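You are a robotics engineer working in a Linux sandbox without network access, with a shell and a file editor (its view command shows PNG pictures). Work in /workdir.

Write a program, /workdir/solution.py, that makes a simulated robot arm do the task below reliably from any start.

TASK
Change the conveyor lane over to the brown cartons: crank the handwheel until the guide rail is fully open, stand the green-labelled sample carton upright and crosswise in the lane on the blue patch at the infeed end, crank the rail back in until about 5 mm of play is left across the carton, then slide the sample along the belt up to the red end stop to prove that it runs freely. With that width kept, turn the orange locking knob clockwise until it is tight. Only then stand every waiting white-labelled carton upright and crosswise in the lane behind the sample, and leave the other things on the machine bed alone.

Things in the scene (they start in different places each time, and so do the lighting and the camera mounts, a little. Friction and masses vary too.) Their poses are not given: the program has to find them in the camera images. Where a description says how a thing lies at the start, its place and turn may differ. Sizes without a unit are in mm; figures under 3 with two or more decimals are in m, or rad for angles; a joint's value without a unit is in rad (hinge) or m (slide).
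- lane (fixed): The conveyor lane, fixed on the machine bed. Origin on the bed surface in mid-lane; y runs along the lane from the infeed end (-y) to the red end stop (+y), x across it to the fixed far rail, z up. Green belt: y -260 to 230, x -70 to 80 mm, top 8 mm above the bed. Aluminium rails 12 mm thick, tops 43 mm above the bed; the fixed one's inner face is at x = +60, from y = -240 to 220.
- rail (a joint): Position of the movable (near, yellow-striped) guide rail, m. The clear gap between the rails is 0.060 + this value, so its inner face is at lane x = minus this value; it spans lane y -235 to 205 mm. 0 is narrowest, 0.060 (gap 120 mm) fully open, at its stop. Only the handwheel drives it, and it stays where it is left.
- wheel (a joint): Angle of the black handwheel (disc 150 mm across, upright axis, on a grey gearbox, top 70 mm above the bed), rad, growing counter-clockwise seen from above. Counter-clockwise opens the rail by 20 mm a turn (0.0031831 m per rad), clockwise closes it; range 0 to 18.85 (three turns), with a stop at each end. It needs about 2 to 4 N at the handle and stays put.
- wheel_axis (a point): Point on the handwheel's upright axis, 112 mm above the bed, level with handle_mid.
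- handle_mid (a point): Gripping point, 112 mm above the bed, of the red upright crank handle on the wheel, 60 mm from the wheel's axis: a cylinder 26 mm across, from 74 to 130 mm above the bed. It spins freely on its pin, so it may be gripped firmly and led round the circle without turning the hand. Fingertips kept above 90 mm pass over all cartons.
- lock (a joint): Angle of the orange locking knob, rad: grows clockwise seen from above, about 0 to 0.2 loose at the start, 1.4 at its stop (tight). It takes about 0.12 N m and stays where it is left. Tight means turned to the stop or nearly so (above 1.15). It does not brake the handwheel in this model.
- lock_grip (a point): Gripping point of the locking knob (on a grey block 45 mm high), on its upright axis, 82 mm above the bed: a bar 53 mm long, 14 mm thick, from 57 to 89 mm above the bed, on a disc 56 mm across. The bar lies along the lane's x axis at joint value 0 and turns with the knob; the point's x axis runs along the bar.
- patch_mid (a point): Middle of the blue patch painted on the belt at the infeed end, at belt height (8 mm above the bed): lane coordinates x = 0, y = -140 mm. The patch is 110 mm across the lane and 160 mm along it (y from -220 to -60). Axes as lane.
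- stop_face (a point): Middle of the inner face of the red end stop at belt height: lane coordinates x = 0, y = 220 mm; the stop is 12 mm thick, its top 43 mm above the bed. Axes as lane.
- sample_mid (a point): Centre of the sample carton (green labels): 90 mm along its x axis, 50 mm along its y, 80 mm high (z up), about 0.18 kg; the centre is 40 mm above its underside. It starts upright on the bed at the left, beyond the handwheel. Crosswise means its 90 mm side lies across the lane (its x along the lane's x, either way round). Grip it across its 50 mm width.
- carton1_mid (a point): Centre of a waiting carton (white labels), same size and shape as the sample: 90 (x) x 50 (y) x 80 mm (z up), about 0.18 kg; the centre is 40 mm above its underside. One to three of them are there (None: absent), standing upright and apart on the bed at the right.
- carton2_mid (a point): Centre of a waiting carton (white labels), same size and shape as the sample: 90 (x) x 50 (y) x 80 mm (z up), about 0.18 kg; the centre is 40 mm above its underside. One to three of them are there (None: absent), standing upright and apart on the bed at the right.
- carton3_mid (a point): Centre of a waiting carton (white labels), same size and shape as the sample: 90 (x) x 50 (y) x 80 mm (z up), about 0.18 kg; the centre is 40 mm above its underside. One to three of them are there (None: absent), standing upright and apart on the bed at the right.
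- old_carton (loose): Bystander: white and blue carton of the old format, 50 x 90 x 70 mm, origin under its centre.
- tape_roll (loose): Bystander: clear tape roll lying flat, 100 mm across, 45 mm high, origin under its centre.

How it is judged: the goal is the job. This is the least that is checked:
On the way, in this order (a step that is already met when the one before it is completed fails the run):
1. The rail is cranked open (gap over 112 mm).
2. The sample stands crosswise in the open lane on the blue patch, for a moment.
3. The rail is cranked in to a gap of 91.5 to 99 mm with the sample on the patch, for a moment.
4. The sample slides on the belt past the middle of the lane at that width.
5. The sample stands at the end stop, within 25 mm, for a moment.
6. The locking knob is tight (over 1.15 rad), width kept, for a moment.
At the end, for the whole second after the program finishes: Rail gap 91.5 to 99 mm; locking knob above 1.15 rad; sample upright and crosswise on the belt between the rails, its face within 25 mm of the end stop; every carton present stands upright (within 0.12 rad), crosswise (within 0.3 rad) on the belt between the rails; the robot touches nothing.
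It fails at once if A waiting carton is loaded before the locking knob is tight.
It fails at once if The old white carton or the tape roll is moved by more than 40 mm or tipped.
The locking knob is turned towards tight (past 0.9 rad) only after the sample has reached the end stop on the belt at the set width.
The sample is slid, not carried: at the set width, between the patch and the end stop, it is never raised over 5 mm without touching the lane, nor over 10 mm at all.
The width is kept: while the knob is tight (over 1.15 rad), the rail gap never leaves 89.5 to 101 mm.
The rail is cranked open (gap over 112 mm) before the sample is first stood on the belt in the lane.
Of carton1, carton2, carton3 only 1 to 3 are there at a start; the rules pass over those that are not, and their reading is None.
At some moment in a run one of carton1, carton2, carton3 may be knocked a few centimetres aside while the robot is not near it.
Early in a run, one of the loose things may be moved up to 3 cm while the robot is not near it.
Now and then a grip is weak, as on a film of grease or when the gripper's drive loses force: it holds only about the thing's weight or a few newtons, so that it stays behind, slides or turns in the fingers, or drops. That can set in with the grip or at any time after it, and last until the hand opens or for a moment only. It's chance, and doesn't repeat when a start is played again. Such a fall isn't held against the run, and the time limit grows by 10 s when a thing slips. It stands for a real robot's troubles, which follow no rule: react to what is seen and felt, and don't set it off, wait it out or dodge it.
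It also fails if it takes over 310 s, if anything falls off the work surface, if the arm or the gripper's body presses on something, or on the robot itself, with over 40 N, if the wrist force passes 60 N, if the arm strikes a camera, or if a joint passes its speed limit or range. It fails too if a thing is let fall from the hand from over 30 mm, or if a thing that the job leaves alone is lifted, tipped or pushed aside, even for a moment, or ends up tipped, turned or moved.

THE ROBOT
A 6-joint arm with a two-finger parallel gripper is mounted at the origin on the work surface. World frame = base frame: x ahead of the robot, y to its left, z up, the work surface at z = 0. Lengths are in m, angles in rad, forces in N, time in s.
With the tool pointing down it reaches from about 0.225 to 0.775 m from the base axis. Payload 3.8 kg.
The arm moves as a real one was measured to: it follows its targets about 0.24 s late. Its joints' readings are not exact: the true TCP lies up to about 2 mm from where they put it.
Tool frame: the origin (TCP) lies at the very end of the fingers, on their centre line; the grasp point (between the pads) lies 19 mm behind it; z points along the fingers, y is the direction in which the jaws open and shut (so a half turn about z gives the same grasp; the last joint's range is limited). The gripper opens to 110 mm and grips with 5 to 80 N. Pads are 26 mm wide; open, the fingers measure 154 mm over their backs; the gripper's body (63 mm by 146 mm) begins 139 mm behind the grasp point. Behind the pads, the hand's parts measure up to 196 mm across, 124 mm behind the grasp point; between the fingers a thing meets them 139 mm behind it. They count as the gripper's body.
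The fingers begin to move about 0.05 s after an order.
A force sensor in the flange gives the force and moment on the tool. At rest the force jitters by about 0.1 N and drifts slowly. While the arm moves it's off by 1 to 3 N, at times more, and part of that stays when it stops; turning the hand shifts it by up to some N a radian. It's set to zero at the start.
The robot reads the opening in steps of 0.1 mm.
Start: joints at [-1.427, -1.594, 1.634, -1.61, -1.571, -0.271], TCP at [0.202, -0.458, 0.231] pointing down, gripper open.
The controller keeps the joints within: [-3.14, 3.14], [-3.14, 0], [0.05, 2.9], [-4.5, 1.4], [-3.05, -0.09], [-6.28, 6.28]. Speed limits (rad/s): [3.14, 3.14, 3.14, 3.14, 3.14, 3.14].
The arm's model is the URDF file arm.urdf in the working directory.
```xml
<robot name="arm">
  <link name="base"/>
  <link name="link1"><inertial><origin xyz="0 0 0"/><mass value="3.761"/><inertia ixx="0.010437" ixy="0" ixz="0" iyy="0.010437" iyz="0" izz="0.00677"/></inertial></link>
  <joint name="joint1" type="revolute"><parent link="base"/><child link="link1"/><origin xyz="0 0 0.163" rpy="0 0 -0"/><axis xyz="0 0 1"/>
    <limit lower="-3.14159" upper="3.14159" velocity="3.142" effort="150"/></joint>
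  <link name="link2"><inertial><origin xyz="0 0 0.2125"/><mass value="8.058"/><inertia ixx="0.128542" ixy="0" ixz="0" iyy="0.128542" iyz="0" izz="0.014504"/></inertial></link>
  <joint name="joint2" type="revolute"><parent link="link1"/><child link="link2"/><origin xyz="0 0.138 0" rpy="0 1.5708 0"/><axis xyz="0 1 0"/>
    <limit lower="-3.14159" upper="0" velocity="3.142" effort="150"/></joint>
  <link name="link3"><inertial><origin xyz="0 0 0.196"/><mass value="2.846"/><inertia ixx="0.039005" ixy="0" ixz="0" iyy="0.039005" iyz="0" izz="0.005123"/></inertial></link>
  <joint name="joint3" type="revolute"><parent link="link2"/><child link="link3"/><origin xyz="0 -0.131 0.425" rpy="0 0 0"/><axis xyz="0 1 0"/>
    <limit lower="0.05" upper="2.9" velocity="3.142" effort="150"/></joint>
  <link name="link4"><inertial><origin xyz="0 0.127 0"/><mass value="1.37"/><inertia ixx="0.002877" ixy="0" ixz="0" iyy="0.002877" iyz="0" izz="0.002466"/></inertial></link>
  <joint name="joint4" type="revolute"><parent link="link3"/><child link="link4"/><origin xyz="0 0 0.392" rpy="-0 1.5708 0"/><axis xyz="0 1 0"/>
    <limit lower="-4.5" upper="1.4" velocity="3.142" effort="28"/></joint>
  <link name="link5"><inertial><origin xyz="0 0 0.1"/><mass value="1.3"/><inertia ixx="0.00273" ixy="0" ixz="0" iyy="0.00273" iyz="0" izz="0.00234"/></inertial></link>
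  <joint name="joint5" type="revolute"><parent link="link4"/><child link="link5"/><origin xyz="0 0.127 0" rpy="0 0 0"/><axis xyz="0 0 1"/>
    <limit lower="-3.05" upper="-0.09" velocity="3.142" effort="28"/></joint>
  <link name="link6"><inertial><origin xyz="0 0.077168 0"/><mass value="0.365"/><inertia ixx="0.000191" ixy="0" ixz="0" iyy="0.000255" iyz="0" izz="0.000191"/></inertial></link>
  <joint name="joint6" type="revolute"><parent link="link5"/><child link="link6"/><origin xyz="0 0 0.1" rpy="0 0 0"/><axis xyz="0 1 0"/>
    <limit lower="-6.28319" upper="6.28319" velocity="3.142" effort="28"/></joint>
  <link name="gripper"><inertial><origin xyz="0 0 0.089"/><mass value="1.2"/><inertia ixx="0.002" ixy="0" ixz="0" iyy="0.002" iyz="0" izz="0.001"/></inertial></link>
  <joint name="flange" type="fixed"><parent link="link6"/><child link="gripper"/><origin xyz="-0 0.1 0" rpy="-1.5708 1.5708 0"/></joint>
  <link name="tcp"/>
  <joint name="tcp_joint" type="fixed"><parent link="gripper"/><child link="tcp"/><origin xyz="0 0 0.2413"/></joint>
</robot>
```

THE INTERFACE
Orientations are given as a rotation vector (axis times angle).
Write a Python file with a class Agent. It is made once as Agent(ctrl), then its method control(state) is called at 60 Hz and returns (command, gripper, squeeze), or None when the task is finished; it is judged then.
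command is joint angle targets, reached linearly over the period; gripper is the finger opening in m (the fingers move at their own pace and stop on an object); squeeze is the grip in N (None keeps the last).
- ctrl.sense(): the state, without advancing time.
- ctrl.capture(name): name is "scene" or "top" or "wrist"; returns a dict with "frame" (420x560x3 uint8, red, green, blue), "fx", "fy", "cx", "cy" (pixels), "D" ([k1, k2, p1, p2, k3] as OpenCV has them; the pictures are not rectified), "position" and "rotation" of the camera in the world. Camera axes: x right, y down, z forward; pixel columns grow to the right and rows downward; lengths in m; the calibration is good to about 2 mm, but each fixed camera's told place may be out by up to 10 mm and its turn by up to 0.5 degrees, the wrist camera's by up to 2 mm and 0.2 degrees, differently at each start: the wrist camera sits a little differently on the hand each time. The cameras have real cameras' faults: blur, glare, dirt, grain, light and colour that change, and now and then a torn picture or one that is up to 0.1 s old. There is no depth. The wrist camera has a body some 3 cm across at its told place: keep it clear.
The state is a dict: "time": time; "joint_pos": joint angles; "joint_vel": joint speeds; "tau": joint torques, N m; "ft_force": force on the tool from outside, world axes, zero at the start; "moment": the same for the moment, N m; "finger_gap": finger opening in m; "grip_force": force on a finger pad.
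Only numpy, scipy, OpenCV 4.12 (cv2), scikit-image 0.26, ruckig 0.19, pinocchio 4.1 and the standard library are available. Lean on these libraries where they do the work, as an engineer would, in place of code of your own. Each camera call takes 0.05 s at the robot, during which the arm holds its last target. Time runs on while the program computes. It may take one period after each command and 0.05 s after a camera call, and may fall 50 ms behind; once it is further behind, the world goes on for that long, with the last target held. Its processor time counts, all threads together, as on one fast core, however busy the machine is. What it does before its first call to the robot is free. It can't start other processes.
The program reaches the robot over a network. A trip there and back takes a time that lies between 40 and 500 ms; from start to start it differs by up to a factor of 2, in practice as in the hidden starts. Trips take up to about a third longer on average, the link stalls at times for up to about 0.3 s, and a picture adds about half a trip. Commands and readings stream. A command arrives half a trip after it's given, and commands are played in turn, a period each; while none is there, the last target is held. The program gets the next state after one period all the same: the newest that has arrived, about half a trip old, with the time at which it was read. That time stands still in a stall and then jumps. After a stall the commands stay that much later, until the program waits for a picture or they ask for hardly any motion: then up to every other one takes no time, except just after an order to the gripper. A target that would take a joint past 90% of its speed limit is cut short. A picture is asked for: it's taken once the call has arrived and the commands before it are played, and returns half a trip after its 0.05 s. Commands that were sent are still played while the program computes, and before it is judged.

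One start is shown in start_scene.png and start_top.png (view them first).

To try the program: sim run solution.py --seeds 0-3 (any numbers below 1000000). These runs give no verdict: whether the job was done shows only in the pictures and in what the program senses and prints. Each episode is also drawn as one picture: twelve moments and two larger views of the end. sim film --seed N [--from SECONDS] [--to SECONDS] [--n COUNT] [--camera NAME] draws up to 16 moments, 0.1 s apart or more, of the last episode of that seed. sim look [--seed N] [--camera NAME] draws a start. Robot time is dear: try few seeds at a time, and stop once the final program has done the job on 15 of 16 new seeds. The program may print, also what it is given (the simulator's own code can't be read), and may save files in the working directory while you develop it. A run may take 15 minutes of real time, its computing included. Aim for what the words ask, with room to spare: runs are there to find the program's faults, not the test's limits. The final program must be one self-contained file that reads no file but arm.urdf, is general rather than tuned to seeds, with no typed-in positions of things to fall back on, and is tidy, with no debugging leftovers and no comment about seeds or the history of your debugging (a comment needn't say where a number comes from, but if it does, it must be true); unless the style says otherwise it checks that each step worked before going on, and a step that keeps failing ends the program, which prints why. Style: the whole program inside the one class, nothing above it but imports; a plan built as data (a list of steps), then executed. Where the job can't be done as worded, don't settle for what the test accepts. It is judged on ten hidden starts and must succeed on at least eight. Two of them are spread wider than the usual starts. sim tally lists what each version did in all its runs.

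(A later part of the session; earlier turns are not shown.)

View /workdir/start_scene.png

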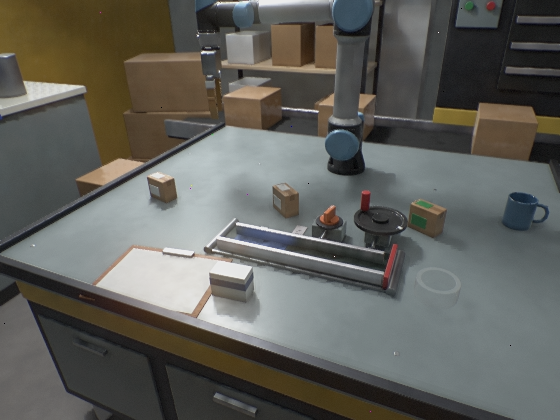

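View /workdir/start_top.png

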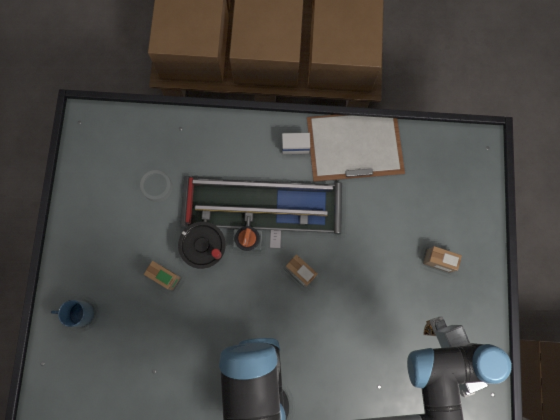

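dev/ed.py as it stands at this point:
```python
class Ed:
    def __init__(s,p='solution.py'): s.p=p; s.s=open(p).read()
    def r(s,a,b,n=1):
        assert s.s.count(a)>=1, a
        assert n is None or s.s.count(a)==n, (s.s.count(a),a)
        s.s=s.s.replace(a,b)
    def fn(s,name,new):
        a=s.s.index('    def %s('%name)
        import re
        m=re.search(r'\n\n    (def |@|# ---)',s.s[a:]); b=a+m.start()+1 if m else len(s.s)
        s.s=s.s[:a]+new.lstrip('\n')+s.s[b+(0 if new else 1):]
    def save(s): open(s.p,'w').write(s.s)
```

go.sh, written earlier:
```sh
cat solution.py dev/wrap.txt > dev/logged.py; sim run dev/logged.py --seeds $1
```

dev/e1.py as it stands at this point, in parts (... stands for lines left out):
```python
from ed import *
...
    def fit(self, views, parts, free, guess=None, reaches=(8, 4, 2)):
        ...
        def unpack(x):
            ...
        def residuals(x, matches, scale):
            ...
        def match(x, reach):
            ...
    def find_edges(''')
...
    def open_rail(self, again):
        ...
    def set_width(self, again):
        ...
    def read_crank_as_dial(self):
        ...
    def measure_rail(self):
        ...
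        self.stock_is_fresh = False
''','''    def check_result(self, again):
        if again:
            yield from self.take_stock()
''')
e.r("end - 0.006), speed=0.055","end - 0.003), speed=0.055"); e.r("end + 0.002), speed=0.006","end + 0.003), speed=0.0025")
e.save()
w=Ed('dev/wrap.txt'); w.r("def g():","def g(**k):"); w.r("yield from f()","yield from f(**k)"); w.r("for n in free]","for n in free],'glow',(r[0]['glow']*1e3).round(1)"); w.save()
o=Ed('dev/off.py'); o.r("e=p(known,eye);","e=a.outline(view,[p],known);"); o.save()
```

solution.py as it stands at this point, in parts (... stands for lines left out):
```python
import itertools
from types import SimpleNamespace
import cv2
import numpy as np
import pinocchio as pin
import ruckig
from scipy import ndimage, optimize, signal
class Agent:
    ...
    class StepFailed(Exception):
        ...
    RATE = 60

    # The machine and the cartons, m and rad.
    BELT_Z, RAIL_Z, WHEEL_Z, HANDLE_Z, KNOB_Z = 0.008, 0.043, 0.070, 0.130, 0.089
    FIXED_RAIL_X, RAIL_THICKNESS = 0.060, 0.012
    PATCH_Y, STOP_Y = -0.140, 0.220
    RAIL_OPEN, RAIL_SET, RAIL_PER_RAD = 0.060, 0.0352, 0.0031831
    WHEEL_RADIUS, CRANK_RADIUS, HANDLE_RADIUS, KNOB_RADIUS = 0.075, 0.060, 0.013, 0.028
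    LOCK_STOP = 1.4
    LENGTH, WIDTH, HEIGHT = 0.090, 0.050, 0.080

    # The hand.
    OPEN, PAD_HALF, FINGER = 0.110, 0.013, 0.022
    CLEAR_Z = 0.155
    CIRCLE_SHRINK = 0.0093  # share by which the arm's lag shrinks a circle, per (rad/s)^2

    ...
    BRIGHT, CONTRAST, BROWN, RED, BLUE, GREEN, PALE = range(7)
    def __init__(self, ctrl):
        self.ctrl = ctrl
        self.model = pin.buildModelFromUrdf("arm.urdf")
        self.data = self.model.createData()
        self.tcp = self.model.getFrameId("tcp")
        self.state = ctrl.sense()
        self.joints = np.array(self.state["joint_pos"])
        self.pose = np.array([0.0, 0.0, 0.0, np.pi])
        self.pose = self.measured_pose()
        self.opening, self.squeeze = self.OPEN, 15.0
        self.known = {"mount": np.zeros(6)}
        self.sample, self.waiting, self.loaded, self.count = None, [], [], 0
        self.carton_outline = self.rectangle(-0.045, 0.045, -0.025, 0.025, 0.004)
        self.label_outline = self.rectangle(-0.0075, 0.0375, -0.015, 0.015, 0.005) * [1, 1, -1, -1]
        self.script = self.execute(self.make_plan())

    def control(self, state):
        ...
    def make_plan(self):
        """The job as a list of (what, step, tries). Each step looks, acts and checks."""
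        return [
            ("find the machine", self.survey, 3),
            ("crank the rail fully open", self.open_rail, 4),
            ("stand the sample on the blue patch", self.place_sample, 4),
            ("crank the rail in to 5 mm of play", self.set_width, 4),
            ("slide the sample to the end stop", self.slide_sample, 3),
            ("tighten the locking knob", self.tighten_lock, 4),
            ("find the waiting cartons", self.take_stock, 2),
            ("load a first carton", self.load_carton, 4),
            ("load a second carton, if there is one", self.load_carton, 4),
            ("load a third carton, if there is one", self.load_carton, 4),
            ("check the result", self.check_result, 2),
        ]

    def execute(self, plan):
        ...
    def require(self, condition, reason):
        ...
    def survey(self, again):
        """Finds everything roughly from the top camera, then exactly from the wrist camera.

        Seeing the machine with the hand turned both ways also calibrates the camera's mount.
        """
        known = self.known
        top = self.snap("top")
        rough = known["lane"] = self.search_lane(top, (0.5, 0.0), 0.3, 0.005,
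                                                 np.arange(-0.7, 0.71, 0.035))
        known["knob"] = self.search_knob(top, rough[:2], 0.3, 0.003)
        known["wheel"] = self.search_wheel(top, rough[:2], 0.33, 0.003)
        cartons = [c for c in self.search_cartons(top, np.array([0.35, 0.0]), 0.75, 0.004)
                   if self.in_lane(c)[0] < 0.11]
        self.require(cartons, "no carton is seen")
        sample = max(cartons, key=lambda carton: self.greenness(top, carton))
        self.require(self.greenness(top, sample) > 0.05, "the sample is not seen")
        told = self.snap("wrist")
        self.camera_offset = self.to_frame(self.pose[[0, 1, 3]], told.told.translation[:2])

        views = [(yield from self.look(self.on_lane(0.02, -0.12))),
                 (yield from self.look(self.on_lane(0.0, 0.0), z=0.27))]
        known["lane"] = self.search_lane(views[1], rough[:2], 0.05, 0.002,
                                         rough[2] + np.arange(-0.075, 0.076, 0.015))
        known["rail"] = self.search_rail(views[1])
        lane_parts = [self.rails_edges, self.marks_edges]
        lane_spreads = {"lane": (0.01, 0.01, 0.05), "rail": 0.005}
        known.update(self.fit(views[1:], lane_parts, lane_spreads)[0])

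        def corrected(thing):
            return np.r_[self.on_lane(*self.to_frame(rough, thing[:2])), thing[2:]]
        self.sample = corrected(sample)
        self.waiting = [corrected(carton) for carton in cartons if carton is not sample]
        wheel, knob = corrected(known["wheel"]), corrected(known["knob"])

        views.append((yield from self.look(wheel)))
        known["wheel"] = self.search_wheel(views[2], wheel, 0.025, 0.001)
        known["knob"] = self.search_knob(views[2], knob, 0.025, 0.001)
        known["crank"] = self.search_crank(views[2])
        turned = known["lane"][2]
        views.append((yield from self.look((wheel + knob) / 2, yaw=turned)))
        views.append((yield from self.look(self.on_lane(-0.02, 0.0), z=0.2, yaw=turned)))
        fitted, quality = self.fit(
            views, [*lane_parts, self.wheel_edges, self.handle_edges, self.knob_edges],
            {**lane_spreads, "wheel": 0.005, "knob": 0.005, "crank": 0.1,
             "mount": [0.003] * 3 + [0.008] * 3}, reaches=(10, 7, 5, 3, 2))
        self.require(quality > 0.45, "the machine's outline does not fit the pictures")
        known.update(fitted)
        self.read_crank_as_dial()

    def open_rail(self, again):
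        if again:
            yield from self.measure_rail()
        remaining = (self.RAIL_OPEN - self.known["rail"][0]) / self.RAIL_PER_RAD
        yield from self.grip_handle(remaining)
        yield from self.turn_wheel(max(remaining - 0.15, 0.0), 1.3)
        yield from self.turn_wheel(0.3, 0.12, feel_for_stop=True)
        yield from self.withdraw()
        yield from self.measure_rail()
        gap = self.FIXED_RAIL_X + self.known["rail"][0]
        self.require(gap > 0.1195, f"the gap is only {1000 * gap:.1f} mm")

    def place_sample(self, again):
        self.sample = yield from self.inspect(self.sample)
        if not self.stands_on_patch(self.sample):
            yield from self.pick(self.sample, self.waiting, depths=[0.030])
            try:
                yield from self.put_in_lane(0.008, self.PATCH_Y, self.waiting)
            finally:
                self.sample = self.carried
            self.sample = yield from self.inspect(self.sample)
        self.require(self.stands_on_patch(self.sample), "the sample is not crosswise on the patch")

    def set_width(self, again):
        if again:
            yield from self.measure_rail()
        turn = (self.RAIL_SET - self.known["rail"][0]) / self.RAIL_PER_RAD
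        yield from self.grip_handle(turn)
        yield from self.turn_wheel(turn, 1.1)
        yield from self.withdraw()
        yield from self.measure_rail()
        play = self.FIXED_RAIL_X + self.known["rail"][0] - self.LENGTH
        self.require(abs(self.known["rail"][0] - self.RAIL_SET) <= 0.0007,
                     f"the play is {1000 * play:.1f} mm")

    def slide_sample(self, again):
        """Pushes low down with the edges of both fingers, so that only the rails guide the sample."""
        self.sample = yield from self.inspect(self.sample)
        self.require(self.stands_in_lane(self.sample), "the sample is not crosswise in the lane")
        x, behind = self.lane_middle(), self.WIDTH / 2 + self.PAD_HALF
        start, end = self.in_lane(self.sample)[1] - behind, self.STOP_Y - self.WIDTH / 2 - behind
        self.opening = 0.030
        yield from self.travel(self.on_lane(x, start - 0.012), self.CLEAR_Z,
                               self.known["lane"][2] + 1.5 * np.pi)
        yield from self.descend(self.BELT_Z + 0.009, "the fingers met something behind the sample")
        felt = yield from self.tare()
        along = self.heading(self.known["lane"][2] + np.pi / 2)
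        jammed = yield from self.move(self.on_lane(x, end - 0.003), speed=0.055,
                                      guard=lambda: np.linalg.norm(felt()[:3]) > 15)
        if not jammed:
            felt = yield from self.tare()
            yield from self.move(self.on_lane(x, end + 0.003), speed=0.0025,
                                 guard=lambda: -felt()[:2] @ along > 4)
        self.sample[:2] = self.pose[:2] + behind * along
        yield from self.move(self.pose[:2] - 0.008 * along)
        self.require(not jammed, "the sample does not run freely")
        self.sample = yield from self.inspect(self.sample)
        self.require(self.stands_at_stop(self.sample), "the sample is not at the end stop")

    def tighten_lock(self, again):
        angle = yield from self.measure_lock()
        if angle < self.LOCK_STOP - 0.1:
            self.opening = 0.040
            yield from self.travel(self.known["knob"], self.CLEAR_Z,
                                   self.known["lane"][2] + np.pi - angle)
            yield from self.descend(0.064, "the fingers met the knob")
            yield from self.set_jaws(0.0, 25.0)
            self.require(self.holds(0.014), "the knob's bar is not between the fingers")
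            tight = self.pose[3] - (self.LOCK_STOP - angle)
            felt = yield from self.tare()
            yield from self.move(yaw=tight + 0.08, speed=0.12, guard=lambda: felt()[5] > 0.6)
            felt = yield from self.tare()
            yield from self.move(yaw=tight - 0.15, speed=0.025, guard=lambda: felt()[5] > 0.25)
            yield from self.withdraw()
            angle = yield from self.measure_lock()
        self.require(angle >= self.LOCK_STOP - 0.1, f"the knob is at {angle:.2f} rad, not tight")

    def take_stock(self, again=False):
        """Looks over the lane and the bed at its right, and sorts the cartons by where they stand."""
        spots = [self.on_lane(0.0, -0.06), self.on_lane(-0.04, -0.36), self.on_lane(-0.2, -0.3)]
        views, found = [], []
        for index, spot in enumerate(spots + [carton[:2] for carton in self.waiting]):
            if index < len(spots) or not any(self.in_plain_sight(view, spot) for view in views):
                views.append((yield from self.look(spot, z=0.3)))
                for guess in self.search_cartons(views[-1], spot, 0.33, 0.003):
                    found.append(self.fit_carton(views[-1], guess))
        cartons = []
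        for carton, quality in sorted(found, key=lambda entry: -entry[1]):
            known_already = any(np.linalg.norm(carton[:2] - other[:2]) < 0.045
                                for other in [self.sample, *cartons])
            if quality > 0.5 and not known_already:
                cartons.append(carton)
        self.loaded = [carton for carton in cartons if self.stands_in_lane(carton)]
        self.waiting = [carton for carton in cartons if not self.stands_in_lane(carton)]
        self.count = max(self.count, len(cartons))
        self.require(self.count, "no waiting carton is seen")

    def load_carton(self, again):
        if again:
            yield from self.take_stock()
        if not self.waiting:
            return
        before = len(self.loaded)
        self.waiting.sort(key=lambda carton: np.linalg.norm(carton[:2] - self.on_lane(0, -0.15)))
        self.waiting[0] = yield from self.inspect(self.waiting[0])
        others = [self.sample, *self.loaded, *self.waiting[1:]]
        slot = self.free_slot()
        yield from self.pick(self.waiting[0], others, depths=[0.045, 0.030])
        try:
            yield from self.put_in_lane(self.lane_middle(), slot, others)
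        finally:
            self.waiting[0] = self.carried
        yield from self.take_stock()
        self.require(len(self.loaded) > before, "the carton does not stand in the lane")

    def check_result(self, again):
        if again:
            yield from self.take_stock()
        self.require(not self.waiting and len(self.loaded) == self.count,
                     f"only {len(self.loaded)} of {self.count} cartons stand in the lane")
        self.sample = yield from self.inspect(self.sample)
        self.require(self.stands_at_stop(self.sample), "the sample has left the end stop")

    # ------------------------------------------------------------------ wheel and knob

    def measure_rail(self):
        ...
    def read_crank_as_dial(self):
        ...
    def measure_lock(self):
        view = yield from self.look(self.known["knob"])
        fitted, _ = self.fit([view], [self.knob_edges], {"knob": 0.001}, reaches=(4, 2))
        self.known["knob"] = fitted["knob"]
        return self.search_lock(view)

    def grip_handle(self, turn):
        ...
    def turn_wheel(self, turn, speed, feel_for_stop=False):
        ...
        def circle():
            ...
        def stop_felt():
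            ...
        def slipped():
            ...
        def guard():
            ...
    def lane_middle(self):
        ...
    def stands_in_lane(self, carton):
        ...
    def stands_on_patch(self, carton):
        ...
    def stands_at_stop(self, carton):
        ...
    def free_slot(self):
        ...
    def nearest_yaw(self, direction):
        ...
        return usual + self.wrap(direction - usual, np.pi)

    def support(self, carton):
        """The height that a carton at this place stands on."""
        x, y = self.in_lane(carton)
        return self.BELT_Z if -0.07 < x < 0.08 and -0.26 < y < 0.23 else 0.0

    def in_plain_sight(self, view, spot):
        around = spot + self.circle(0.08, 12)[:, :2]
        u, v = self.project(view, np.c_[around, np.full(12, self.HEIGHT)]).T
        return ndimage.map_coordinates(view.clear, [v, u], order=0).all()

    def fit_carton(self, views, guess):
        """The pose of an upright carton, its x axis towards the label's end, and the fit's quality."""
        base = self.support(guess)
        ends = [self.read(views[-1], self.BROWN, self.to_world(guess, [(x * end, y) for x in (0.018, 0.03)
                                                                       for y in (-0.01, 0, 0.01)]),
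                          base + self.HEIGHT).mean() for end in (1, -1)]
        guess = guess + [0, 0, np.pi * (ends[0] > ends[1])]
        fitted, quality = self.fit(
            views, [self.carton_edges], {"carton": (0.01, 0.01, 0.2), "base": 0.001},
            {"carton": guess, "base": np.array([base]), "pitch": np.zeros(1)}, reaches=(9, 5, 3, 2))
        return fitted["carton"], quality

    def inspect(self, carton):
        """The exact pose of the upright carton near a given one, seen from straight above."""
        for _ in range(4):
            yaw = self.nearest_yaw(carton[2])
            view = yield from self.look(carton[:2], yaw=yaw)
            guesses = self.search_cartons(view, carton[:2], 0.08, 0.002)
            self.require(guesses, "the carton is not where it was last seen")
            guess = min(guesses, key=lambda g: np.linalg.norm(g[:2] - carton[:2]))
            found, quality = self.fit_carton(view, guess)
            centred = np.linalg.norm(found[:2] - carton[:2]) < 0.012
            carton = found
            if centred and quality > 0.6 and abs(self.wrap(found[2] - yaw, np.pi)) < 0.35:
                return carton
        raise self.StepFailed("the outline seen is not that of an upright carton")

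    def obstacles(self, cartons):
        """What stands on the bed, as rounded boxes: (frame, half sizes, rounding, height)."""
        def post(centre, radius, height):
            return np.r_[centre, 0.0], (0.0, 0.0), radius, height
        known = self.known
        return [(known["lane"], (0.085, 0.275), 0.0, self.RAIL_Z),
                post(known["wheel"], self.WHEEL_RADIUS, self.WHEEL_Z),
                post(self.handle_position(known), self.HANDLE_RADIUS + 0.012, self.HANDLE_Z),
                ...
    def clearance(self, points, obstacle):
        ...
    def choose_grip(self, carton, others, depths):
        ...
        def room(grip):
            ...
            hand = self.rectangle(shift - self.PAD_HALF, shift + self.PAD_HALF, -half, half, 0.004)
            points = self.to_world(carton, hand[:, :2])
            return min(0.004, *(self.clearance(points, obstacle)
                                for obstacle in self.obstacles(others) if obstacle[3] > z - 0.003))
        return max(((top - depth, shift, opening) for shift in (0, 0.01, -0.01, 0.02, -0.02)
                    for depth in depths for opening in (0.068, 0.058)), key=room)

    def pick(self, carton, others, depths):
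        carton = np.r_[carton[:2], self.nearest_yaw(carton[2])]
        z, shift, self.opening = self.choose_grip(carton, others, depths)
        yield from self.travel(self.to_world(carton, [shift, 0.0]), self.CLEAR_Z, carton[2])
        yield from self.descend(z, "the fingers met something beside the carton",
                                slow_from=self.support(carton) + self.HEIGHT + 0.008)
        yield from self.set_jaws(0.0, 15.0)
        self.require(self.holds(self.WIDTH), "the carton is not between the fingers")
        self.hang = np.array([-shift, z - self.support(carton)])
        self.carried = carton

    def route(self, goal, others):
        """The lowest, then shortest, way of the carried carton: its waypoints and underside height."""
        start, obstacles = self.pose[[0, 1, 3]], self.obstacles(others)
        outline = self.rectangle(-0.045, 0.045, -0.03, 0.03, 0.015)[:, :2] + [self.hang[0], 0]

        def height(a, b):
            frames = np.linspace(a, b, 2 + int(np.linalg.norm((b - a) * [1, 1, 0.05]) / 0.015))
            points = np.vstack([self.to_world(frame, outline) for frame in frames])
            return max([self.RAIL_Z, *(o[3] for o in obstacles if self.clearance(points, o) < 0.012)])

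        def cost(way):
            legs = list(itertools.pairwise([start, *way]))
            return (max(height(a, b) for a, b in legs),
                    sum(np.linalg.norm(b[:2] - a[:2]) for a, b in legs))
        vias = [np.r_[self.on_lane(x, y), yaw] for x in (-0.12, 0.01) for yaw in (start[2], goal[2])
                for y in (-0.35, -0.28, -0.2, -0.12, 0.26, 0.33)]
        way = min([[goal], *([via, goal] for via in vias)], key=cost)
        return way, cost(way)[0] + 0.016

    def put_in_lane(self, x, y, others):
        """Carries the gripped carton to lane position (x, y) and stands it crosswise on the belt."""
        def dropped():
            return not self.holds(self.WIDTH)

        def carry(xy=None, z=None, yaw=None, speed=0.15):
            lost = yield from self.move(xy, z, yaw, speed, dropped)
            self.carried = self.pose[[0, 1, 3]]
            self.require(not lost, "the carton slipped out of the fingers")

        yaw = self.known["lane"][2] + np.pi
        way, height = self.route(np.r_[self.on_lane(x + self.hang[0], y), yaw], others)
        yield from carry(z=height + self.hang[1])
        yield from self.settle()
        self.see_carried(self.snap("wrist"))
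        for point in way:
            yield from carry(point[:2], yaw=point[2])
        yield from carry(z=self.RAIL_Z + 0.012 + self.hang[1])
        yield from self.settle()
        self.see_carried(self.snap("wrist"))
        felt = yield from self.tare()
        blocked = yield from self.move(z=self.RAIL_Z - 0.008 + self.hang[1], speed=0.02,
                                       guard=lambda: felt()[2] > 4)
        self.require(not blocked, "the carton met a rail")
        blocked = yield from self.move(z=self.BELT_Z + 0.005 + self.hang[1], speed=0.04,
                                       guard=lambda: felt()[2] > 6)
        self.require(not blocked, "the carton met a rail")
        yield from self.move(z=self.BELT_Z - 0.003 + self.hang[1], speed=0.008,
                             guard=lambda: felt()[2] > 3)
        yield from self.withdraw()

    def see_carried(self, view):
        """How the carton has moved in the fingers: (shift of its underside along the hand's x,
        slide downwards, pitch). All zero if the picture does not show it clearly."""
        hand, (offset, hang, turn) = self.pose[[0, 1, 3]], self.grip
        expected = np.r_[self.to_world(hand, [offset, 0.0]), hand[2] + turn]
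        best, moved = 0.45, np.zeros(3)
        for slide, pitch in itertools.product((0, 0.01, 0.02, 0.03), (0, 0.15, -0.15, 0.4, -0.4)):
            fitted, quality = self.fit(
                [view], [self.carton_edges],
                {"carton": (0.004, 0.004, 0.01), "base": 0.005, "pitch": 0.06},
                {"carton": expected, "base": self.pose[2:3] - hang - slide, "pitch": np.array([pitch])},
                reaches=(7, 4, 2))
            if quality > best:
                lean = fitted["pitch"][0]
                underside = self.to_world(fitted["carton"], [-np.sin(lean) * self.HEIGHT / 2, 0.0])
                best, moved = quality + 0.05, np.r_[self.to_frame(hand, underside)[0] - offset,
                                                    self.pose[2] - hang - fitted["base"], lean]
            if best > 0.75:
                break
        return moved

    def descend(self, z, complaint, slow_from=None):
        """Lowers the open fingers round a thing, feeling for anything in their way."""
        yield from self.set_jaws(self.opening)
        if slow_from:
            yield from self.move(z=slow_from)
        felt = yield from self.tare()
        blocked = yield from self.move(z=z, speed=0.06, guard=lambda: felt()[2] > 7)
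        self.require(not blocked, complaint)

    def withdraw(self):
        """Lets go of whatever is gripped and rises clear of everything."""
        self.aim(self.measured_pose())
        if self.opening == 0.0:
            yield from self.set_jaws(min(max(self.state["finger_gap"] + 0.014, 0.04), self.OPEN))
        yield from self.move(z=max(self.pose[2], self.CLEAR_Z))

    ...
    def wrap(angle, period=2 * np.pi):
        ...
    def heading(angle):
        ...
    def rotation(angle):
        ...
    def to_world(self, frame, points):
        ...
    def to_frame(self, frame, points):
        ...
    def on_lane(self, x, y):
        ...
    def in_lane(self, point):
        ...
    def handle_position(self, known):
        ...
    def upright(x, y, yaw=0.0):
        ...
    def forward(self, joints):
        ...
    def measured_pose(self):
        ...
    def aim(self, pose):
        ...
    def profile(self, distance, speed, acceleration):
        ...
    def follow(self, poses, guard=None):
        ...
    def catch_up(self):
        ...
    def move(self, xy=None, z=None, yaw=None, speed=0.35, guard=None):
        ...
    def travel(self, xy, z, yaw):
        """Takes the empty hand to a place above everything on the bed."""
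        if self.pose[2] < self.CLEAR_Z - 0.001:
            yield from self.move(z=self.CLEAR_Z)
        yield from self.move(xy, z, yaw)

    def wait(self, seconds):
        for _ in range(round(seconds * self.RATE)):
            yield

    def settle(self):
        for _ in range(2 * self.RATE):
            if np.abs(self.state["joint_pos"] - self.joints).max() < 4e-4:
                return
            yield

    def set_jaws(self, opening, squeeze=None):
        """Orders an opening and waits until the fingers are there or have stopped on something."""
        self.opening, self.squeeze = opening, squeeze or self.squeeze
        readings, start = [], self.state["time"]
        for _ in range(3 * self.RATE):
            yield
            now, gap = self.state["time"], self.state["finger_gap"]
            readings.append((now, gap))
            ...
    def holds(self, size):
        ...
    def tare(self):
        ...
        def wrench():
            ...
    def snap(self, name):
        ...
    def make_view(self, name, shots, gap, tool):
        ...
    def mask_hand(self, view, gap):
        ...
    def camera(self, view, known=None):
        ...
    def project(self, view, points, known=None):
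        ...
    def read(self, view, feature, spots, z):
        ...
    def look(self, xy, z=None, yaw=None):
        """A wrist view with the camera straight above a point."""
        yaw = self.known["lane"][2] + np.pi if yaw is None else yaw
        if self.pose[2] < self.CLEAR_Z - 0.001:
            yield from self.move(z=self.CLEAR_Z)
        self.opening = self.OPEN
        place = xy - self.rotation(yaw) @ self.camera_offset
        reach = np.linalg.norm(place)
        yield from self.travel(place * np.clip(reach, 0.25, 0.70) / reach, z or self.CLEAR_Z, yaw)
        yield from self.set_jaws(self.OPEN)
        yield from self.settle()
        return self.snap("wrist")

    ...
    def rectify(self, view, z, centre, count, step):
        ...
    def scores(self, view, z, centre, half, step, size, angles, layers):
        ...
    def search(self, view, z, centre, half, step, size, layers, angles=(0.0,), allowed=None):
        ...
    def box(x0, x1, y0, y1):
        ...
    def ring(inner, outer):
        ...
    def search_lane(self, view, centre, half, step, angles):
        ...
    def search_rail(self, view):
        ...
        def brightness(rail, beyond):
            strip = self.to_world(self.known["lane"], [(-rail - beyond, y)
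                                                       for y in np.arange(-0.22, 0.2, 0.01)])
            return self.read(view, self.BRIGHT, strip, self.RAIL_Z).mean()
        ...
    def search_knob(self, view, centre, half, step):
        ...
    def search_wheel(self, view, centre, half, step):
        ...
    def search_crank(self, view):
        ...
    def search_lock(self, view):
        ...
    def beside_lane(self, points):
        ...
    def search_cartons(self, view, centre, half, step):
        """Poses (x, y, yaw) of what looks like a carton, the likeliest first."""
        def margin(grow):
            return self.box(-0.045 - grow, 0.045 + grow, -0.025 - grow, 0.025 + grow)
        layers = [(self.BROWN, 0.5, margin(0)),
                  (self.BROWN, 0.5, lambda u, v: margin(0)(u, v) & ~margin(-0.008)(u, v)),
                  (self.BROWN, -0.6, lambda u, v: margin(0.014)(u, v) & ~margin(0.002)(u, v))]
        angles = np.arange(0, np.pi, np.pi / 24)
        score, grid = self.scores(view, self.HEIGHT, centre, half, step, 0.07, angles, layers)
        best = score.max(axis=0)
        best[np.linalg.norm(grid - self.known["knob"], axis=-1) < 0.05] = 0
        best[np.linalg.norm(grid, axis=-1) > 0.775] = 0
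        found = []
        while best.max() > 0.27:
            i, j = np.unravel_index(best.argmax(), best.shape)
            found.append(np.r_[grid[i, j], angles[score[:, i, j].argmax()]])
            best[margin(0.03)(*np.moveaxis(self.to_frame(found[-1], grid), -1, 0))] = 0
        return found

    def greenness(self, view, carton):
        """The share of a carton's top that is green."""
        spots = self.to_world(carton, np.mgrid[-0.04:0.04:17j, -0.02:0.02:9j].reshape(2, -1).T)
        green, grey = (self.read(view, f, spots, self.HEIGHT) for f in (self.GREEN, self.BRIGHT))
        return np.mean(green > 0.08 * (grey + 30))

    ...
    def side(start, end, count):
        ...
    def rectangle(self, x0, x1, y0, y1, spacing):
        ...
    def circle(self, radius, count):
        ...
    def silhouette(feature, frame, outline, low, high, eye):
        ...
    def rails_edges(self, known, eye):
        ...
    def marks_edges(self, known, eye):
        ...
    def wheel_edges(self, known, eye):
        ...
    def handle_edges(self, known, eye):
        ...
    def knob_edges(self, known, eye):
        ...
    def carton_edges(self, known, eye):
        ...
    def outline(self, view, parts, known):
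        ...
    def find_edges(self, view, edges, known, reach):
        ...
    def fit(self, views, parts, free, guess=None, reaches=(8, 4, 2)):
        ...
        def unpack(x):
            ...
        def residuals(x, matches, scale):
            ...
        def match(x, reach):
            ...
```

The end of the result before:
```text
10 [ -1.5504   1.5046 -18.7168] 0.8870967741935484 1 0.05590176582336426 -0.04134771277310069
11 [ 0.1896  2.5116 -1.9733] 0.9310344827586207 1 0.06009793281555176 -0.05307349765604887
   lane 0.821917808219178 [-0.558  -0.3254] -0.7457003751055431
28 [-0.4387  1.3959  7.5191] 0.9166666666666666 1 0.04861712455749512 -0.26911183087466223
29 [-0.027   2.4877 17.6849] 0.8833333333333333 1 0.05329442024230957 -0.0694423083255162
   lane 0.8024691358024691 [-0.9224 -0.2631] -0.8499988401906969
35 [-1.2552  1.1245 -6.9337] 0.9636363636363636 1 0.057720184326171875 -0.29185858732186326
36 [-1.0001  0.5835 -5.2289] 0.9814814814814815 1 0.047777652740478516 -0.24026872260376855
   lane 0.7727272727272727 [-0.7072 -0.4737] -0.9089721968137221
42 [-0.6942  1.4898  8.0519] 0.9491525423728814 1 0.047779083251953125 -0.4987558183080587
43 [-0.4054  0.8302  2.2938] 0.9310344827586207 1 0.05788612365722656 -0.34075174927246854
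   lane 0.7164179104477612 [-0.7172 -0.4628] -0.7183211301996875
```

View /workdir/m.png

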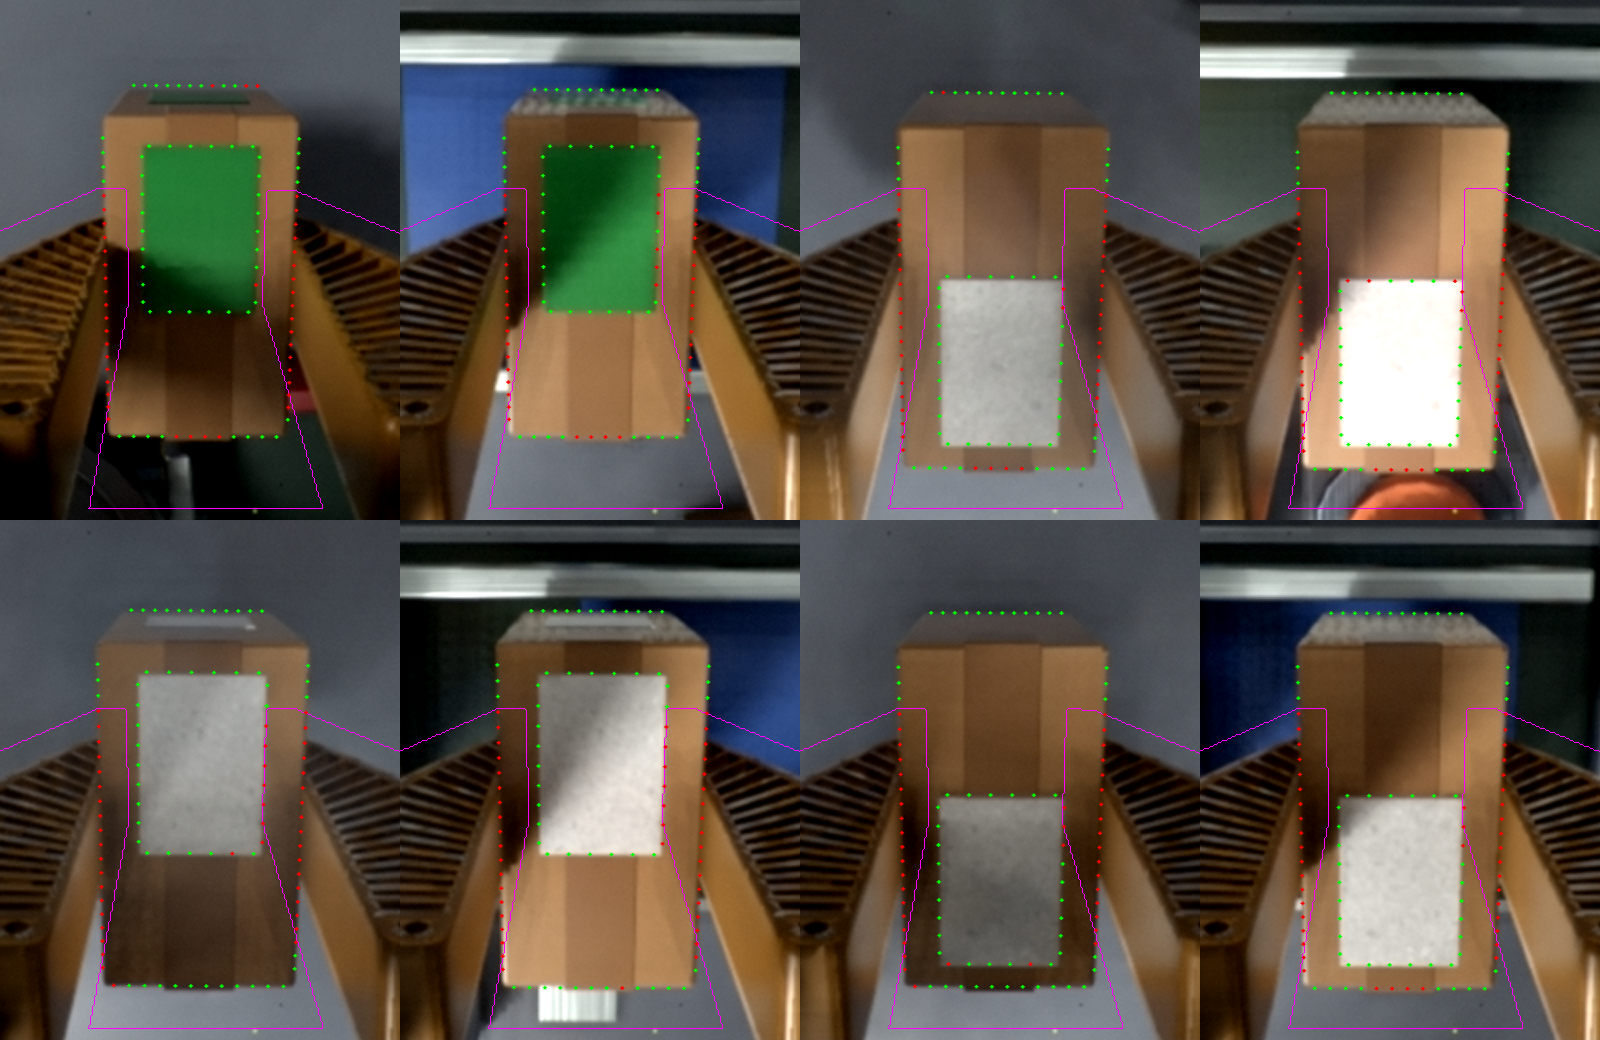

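```bash
cd /workdir; cat > dev/e3.py <<'E'
from ed import *
e=Ed()
e.r('''            ("find the waiting cartons", self.take_stock, 2),
            ("load a first carton", self.load_carton, 4),
            ("load a second carton, if there is one", self.load_carton, 4),
            ("load a third carton, if there is one", self.load_carton, 4),
''','''            ("load the waiting cartons", self.load_cartons, 6),
''')
e.r('''        cartons = [c for c in self.search_cartons(top, np.array([0.35, 0.0]), 0.75, 0.004)
                   if self.in_lane(c)[0] < 0.11]
        self.require(cartons, "no carton is seen")
        sample = max(cartons, key=lambda carton: self.greenness(top, carton))
        self.require(self.greenness(top, sample) > 0.05, "the sample is not seen")
        told = self.snap("wrist")
        self.camera_offset = self.to_frame(self.pose[[0, 1, 3]], told.told.translation[:2])
''','''        cartons = self.search_cartons(top, np.array([0.35, 0.0]), 0.75, 0.004)
        left = [carton for carton in cartons if self.in_lane(carton)[1] > 0.1]
        right = [carton for carton in cartons if self.in_lane(carton)[1] <= 0.1
                 and self.fit_carton(top, carton)[1] > 0.4]
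        self.require(left, "the sample is not seen")
        sample = max(left, key=lambda carton: self.greenness(top, carton))
        self.camera_offset = self.to_frame(self.pose[[0, 1, 3]],
                                           self.ctrl.capture("wrist")["position"][:2])
''')
e.r("[corrected(carton) for carton in cartons if carton is not sample]","[corrected(carton) for carton in right]")
e.r("0.0), 1.3)","0.0), 1.5)"); e.r("self.turn_wheel(turn, 1.1)","self.turn_wheel(turn, 1.4)")
e.r('''                yield from self.put_in_lane(0.008, self.PATCH_Y, self.waiting)''','''                yield from self.put_in_lane(0.009, self.PATCH_Y, self.waiting)''')
e.fn('tighten_lock','''
    def tighten_lock(self, again):
        angle = yield from self.measure_lock()
        if not again:
            angle = np.clip(angle, 0.0, 0.2)
        self.opening = 0.044
        yield from self.travel(self.known["knob"], self.CLEAR_Z, self.known["lane"][2] + np.pi - angle)
        yield from self.descend(0.064, "the fingers met the knob", slow_from=self.KNOB_Z + 0.008)
        yield from self.set_jaws(0.0, 25.0)
        self.require(self.holds(self.BAR), "the knob's bar is not between the fingers")
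        tight = self.pose[3] - (self.LOCK_STOP - angle)
        felt = yield from self.tare()
        at_stop = yield from self.move(yaw=min(tight + 0.06, self.pose[3]), speed=0.15,
                                       guard=lambda: felt()[5] > 0.7)
        if not at_stop:
            felt = yield from self.tare()
            at_stop = yield from self.move(yaw=tight - 0.25, speed=0.025,
                                           guard=lambda: felt()[5] > 0.22)
        turned = self.known["lane"][2] + np.pi - self.pose[3]
        felt_tight = at_stop and self.holds(self.BAR) and abs(turned - self.LOCK_STOP) < 0.15
        yield from self.withdraw()
        angle = yield from self.measure_lock()
        self.require(felt_tight or angle > self.LOCK_STOP - 0.08,
                     f"the knob is at {angle:.2f} rad, not tight")
''')
e.r("    LOCK_STOP = 1.4\n","    LOCK_STOP, BAR = 1.4, 0.014\n")
e.r('''yield from self.look(self.known["knob"])''','''yield from self.look(self.known["knob"], yaw=self.pose[3])''')
e.fn('take_stock','')
e.fn('load_carton','''
    def load_cartons(self, again):
        yield from self.take_stock()
        while self.waiting:
            before = len(self.loaded)
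            self.waiting.sort(key=lambda carton: np.linalg.norm(carton[:2] - self.on_lane(0, -0.3)))
            self.waiting[0] = yield from self.inspect(self.waiting[0])
            others, slot = [self.sample, *self.loaded, *self.waiting[1:]], self.free_slot()
            yield from self.pick(self.waiting[0], others, depths=[0.045, 0.030])
            try:
                yield from self.put_in_lane(self.lane_middle(), slot, others)
            finally:
                self.waiting[0] = self.carried
            yield from self.take_stock()
            self.require(len(self.loaded) > before, "the carton does not stand in the lane")
        self.require(len(self.loaded) >= self.count, "a carton has gone out of sight or fallen over")
''')
e.fn('check_result','''
    def check_result(self, again):
        self.sample = yield from self.inspect(self.sample)
        self.require(self.stands_at_stop(self.sample), "the sample has left the end stop")
''')
e.fn('in_plain_sight','''
    def take_stock(self):
        """Looks over the lane and the bed at its right, and sorts the cartons by where they stand."""
        found = []

        def scan(spot, z):
            view = yield from self.look(spot, z)
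            for guess in self.search_cartons(view, spot, 0.33, 0.003):
                carton, quality = self.fit_carton(view, guess)
                if quality > 0.5:
                    found.append((carton, quality))

        yield from scan(self.on_lane(0.0, -0.08), 0.28)
        yield from scan(self.on_lane(-0.17, -0.33), 0.32)
        for missed in self.waiting + self.loaded:
            if not any(np.linalg.norm(carton[:2] - missed[:2]) < 0.06 for carton, _ in found):
                yield from scan(missed[:2], 0.2)
        cartons = []
        for carton, _ in sorted(found, key=lambda entry: -entry[1]):
            if all(np.linalg.norm(carton[:2] - other[:2]) > 0.045 for other in [self.sample, *cartons]):
                cartons.append(carton)
        self.loaded = [carton for carton in cartons if self.stands_in_lane(carton)]
        self.waiting = [carton for carton in cartons if not self.stands_in_lane(carton)]
        self.count = max(self.count, len(cartons))
''')
e.r("None, [], [], 0","None, [], [], 1")
e.r("def fit_carton(self, views, guess)","def fit_carton(self, view, guess)"); e.r("self.read(views[-1],","self.read(view,"); e.r("            views, [self.carton_edges], {","            [view], [self.carton_edges], {")
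e.fn('inspect','''
    def inspect(self, carton):
        """The exact pose of the upright carton near a given one.

        It is seen from straight above, and from the sides as well if glare hides its top.
        """
        for aside in ((0, 0), (0, 0), (0.06, 0.04), (-0.06, -0.04), (0.06, -0.06)):
            view = yield from self.look(carton[:2] + aside, yaw=self.nearest_yaw(carton[2]))
            guesses = self.search_cartons(view, carton[:2], 0.08, 0.002)
            if guesses:
                guess = min(guesses, key=lambda g: np.linalg.norm(g[:2] - carton[:2]))
                found, quality = self.fit_carton(view, guess)
                if quality > 0.6 and np.linalg.norm(found[:2] - carton[:2]) < 0.015:
                    return found
                if quality > 0.4:
                    carton = found
        raise self.StepFailed("no upright carton is seen where it should be")
''')
e.fn('pick','''
    def pick(self, carton, others, depths):
        """Grips a carton across its width and notes how it sits: (offset, hang, turn)."""
        hand = np.r_[carton[:2], self.nearest_yaw(carton[2])]
        z, shift, self.opening = self.choose_grip(hand, others, depths)
        yield from self.travel(self.to_world(hand, [shift, 0.0]), self.CLEAR_Z, hand[2])
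        yield from self.descend(z, "the fingers met something beside the carton",
                                slow_from=self.support(carton) + self.HEIGHT + 0.008)
        yield from self.set_jaws(0.0, 15.0)
        self.require(self.holds(self.WIDTH), "the carton is not between the fingers")
        self.grip = np.array([-shift, z - self.support(carton), carton[2] - hand[2]])
        self.carried = carton
''')
e.fn('route','''
    def route(self, goal, others):
        """Waypoints and underside height for the carried carton.

        The way is as low as can be and comes in over an end of the lane, lined up with it, so
        that a carton that drops has not far to fall and lands on the bed or between the rails.
        """
        start, obstacles = self.pose[[0, 1, 3]], self.obstacles(others)
        outline = self.rectangle(-0.045, 0.045, -0.03, 0.03, 0.015)[:, :2] + [self.grip[0], 0]

        def height(a, b):
            frames = np.linspace(a, b, 2 + int(np.linalg.norm((b - a) * [1, 1, 0.05]) / 0.015))
            points = np.vstack([self.to_world(frame, outline) for frame in frames])
            return max([0.0, *(o[3] for o in obstacles if self.clearance(points, o) < 0.012)])

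        def cost(way):
            legs = list(itertools.pairwise([start, *way]))
            heights = [height(a, b) for a, b in legs]
            return (max(*heights, self.RAIL_Z), len(way) == 1 and not self.support(start),
                    max(heights[:-1], default=0),
                    sum(np.linalg.norm((b - a) * [1, 1, 0.1]) for a, b in legs))

        end = np.sign(self.in_lane(start)[1])
        entries = [np.r_[self.on_lane(self.in_lane(goal)[0], end * y), goal[2]] for y in (0.28, 0.325)]
        detours = [np.r_[self.on_lane(x, end * y), yaw] for x in (-0.22, -0.15, 0.0)
                   for y in (0.28, 0.34, 0.42) for yaw in (start[2], goal[2])]
        ways = [[goal], *([entry, goal] for entry in entries),
                *([detour, entries[1], goal] for detour in detours)]
        way = min(ways, key=cost)
        return way, cost(way)[0] + 0.016
''')
e.fn('put_in_lane','''
    def put_in_lane(self, x, y, others):
        """Carries the gripped carton to lane position (x, y) and stands it crosswise on the belt.

        A carton that has turned in the fingers, or will not go in, is put back where it stood.
        """
        home, yaw = self.pose[[0, 1, 3]], self.known["lane"][2] + np.pi
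        way, height = self.route(np.r_[self.on_lane(x + self.grip[0], y), yaw], others)
        yield from self.carry([home], height)
        shift, slide, pitch = self.see_carried((yield from self.still_view()))
        if abs(shift) > 0.005 or slide > 0.006 or abs(pitch) > 0.06:
            yield from self.set_down(self.support(home))
            raise self.StepFailed("the carton slid in the fingers")
        yield from self.carry(way, height)
        for nudge in (0.0, 0.0015, -0.0015):
            view = yield from self.still_view()
            shift, slide, pitch = self.see_carried(view)
            if abs(slide) > 0.005:
                self.grip[1] += slide
            if abs(pitch) > 0.08:
                break
            yield from self.line_up(view, x, shift, nudge)
            if (yield from self.set_down(self.BELT_Z, narrows=self.RAIL_Z)):
                return
            yield from self.carry([self.pose[[0, 1, 3]]], self.RAIL_Z + 0.012)
        height += 0.045 * abs(np.sin(pitch))
        yield from self.carry([self.pose[[0, 1, 3]]], height)
        yield from self.carry([*way[-2::-1], home], height)
        yield from self.set_down(self.support(home))
        raise self.StepFailed("the carton would not go between the rails")

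    def carry(self, way, underside):
        legs = [(np.r_[x, y, underside + self.grip[1], yaw], 0.2) for x, y, yaw in way]
        lost = yield from self.glide(legs, lambda: not self.holds(self.WIDTH))
        self.carried = self.pose[[0, 1, 3]]
        self.require(not lost, "the carton slipped out of the fingers")

    def line_up(self, view, x, shift, nudge):
        """Brings the carton's underside over lane x, by the rails seen in the same picture."""
        fitted, quality = self.fit([view], [self.rails_edges], {"lane": (0.001, 0.001, 0.002)},
                                   reaches=(4, 3, 2))
        lane = fitted["lane"] if quality > 0.5 else self.known["lane"]
        underside = self.to_world(self.pose[[0, 1, 3]], [self.grip[0] + shift, 0.0])
        error = x - self.to_frame(lane, underside)[0]
        step = error - np.clip(error, -0.0005, 0.0005) + nudge
        yield from self.move(self.pose[:2] + step * self.heading(lane[2]))

    def set_down(self, floor, narrows=None):
        """Lowers the carton until it stands and lets go. False if it caught on the narrows instead."""
        def leg(underside, speed):
            return np.r_[self.pose[:2], min(underside + self.grip[1], self.pose[2]), self.pose[3]], speed

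        felt = yield from self.tare()
        legs = [leg(floor + 0.003, 0.04), leg(floor - 0.004, 0.008)]
        if narrows:
            legs = [leg(narrows + 0.004, 0.04), leg(narrows - 0.005, 0.012), *legs]
        yield from self.glide(legs, lambda: felt()[2] > 4.5)
        if narrows and self.pose[2] - self.grip[1] > narrows - 0.015:
            return False
        yield from self.withdraw()
        return True
''')
e.fn('descend','''
    def descend(self, z, complaint, slow_from=None):
        """Lowers the open fingers round a thing, feeling for anything in their way."""
        yield from self.set_jaws(self.opening)
        felt = yield from self.tare()
        legs = [(np.r_[self.pose[:2], height, self.pose[3]], speed)
                for height, speed in ((slow_from, 0.25), (z, 0.06)) if height]
        blocked = yield from self.glide(legs, lambda: felt()[2] > 8)
        self.require(not blocked, complaint)
''')
e.r('''"the fingers met something behind the sample")''','''"the fingers met something behind the sample",
                                slow_from=self.BELT_Z + self.HEIGHT + 0.008)''')
e.fn('move','''
    def glide(self, legs, guard=None):
        """Goes straight from pose to pose; a leg is (pose, speed)."""
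        def poses(start):
            for goal, speed in legs:
                change = goal - start
                length = max(np.linalg.norm(change[:3]), 0.2 * abs(change[3]), 1e-5)
                for distance, _ in self.profile(length, speed, 0.9):
                    yield start + change * distance / length
                start = goal
        return (yield from self.follow(poses(self.pose), guard))

    def move(self, xy=None, z=None, yaw=None, speed=0.35, guard=None):
        """Straight move; what is not given stays as it is."""
        now = self.pose
        goal = np.r_[now[:2] if xy is None else xy, now[2] if z is None else z,
                     now[3] if yaw is None else yaw]
        return (yield from self.glide([(goal, speed)], guard))

    def rise(self):
        if self.pose[2] < self.CLEAR_Z - 0.001:
            yield from self.move(z=self.CLEAR_Z)
''')
e.r('''        if self.pose[2] < self.CLEAR_Z - 0.001:
            yield from self.move(z=self.CLEAR_Z)
        yield from self.move(xy, z, yaw)''','''        yield from self.rise()
        yield from self.move(xy, z, yaw)''')
e.r("        yield from self.move(z=max(self.pose[2], self.CLEAR_Z))","        yield from self.rise()")
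e.fn('settle','''
    def settle(self):
        """Waits until the arm is at rest."""
        for _ in range(self.RATE):
            near = np.abs(self.state["joint_pos"] - self.joints).max() < 0.004
            if near and np.abs(self.state["joint_vel"]).max() < 0.005:
                return
            yield
''')
e.fn('look','''
    def still_view(self):
        yield from self.settle()
        return self.snap("wrist")

    def look(self, xy, z=CLEAR_Z, yaw=None):
        """A wrist view with the camera straight above a point, or as nearly as the arm reaches."""
        yaw = self.known["lane"][2] + np.pi if yaw is None else yaw
        place = xy - self.rotation(yaw) @ self.camera_offset
        distance, reach = np.linalg.norm(place), np.sqrt(0.8 ** 2 - (z + 0.18) ** 2)
        yield from self.rise()
        self.opening = self.OPEN
        yield from self.move(place * np.clip(distance, 0.25, reach) / distance, z, yaw)
        yield from self.set_jaws(self.OPEN)
        return (yield from self.still_view())
''')
e.r('''        best[np.linalg.norm(grid, axis=-1) > 0.775] = 0
''','''        best[np.linalg.norm(grid, axis=-1) > 0.775] = 0
        best[self.to_frame(self.known["lane"], grid)[..., 0] > 0.15] = 0
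''')
e.save()
w=Ed('dev/wrap.txt'); w.r("getattr(s,'hang',None)","np.array(getattr(s,'grip',0))")
w.r("    def route(",'''    def see_carried(s,*a):
        r=super().see_carried(*a); s.note('carried',r*1e3); return r
    def route(''')
w.r("        s.note('fit'","        if r[1]>.3 or len(parts)>1: s.note('fit'"); w.save()
E
python dev/e3.py; bash dev/go.sh 0,2,3
```

```text
seed 0: ran (49.79 s, 2.68 s of it while the program computed)
  peaks (forces smoothed over 0.04 s; joint_speed as a share of its limit): {'wrist_N': 14.77, 'joint_speed': 0.53}
  printed:
    id 215092057
    Traceback (most recent call last):
      File "/workdir/dev/logged.py", line 1110, in control
        try: r=super().control(st)
               ~~~~~~~~~~~~~~~^^^^
      File "/workdir/dev/logged.py", line 58, in control
        if next(self.script, "finished") == "finished":
           ~~~~^^^^^^^^^^^^^^^^^^^^^^^^^
      File "/workdir/dev/logged.py", line 81, in execute
        yield from step(again=attempt > 1)
      File "/workdir/dev/logged.py", line 1086, in g
        s.note('STEP',what); yield from f(**k)
                             ^^^^^^^^^^^^^^^^^
      File "/workdir/dev/logged.py", line 164, in place_sample
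        yield from self.put_in_lane(0.009, self.PATCH_Y, self.waiting)
      File "/workdir/dev/logged.py", line 492, in put_in_lane
        shift, slide, pitch = self.see_carried((yield from self.still_view()))
                              ~~~~~~~~~~~~~~~~^^^^^^^^^^^^^^^^^^^^^^^^^^^^^^^^
      File "/workdir/dev/logged.py", line 1105, in see_carried
        r=super().see_carried(*a); s.note('carried',r*1e3); return r
      File "/workdir/dev/logged.py", line 552, in see_carried
        fitted, quality = self.fit(
        ^^^^^^^^^^^^^^^
    TypeError: cannot unpack non-iterable NoneType object
seed 2: ran (2.46 s, 0.61 s of it while the program computed)
  peaks (forces smoothed over 0.04 s; joint_speed as a share of its limit): {'wrist_N': 0.03, 'joint_speed': 0.0}
  printed:
    Traceback (most recent call last):
      File "/workdir/dev/logged.py", line 1110, in control
        try: r=super().control(st)
               ~~~~~~~~~~~~~~~^^^^
      File "/workdir/dev/logged.py", line 58, in control
        if next(self.script, "finished") == "finished":
           ~~~~^^^^^^^^^^^^^^^^^^^^^^^^^
      File "/workdir/dev/logged.py", line 81, in execute
        yield from step(again=attempt > 1)
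      File "/workdir/dev/logged.py", line 1086, in g
        s.note('STEP',what); yield from f(**k)
                             ^^^^^^^^^^^^^^^^^
      File "/workdir/dev/logged.py", line 111, in survey
        and self.fit_carton(top, carton)[1] > 0.4]
            ~~~~~~~~~~~~~~~^^^^^^^^^^^^^
      File "/workdir/dev/logged.py", line 388, in fit_carton
        fitted, quality = self.fit(
        ^^^^^^^^^^^^^^^
    TypeError: cannot unpack non-iterable NoneType object
    
    id 215092057
seed 3: ran (128.84 s, 2.31 s of it while the program computed)
  peaks (forces smoothed over 0.04 s; joint_speed as a share of its limit): {'wrist_N': 14.63, 'joint_speed': 0.73}
  printed:
    id 215092057
    50 s: stand the sample on the blue patch, try 1: the carton slipped out of the fingers
    Traceback (most recent call last):
      File "/workdir/dev/logged.py", line 1110, in control
        try: r=super().control(st)
               ~~~~~~~~~~~~~~~^^^^
      File "/workdir/dev/logged.py", line 58, in control
        if next(self.script, "finished") == "finished":
           ~~~~^^^^^^^^^^^^^^^^^^^^^^^^^
      File "/workdir/dev/logged.py", line 81, in execute
        yield from step(again=attempt > 1)
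      File "/workdir/dev/logged.py", line 1086, in g
        s.note('STEP',what); yield from f(**k)
                             ^^^^^^^^^^^^^^^^^
      File "/workdir/dev/logged.py", line 232, in load_cartons
        yield from self.take_stock()
      File "/workdir/dev/logged.py", line 368, in take_stock
        yield from scan(self.on_lane(0.0, -0.08), 0.28)
      File "/workdir/dev/logged.py", line 364, in scan
        carton, quality = self.fit_carton(view, guess)
                          ~~~~~~~~~~~~~~~^^^^^^^^^^^^^
      File "/workdir/dev/logged.py", line 388, in fit_carton
        fitted, quality = self.fit(
        ^^^^^^^^^^^^^^^
    TypeError: cannot unpack non-iterable NoneType object
seed 0 drawn, picture: /workdir/pics/film_10_0.png
seed 3 drawn, picture: /workdir/pics/film_10_3.png
3 run
```

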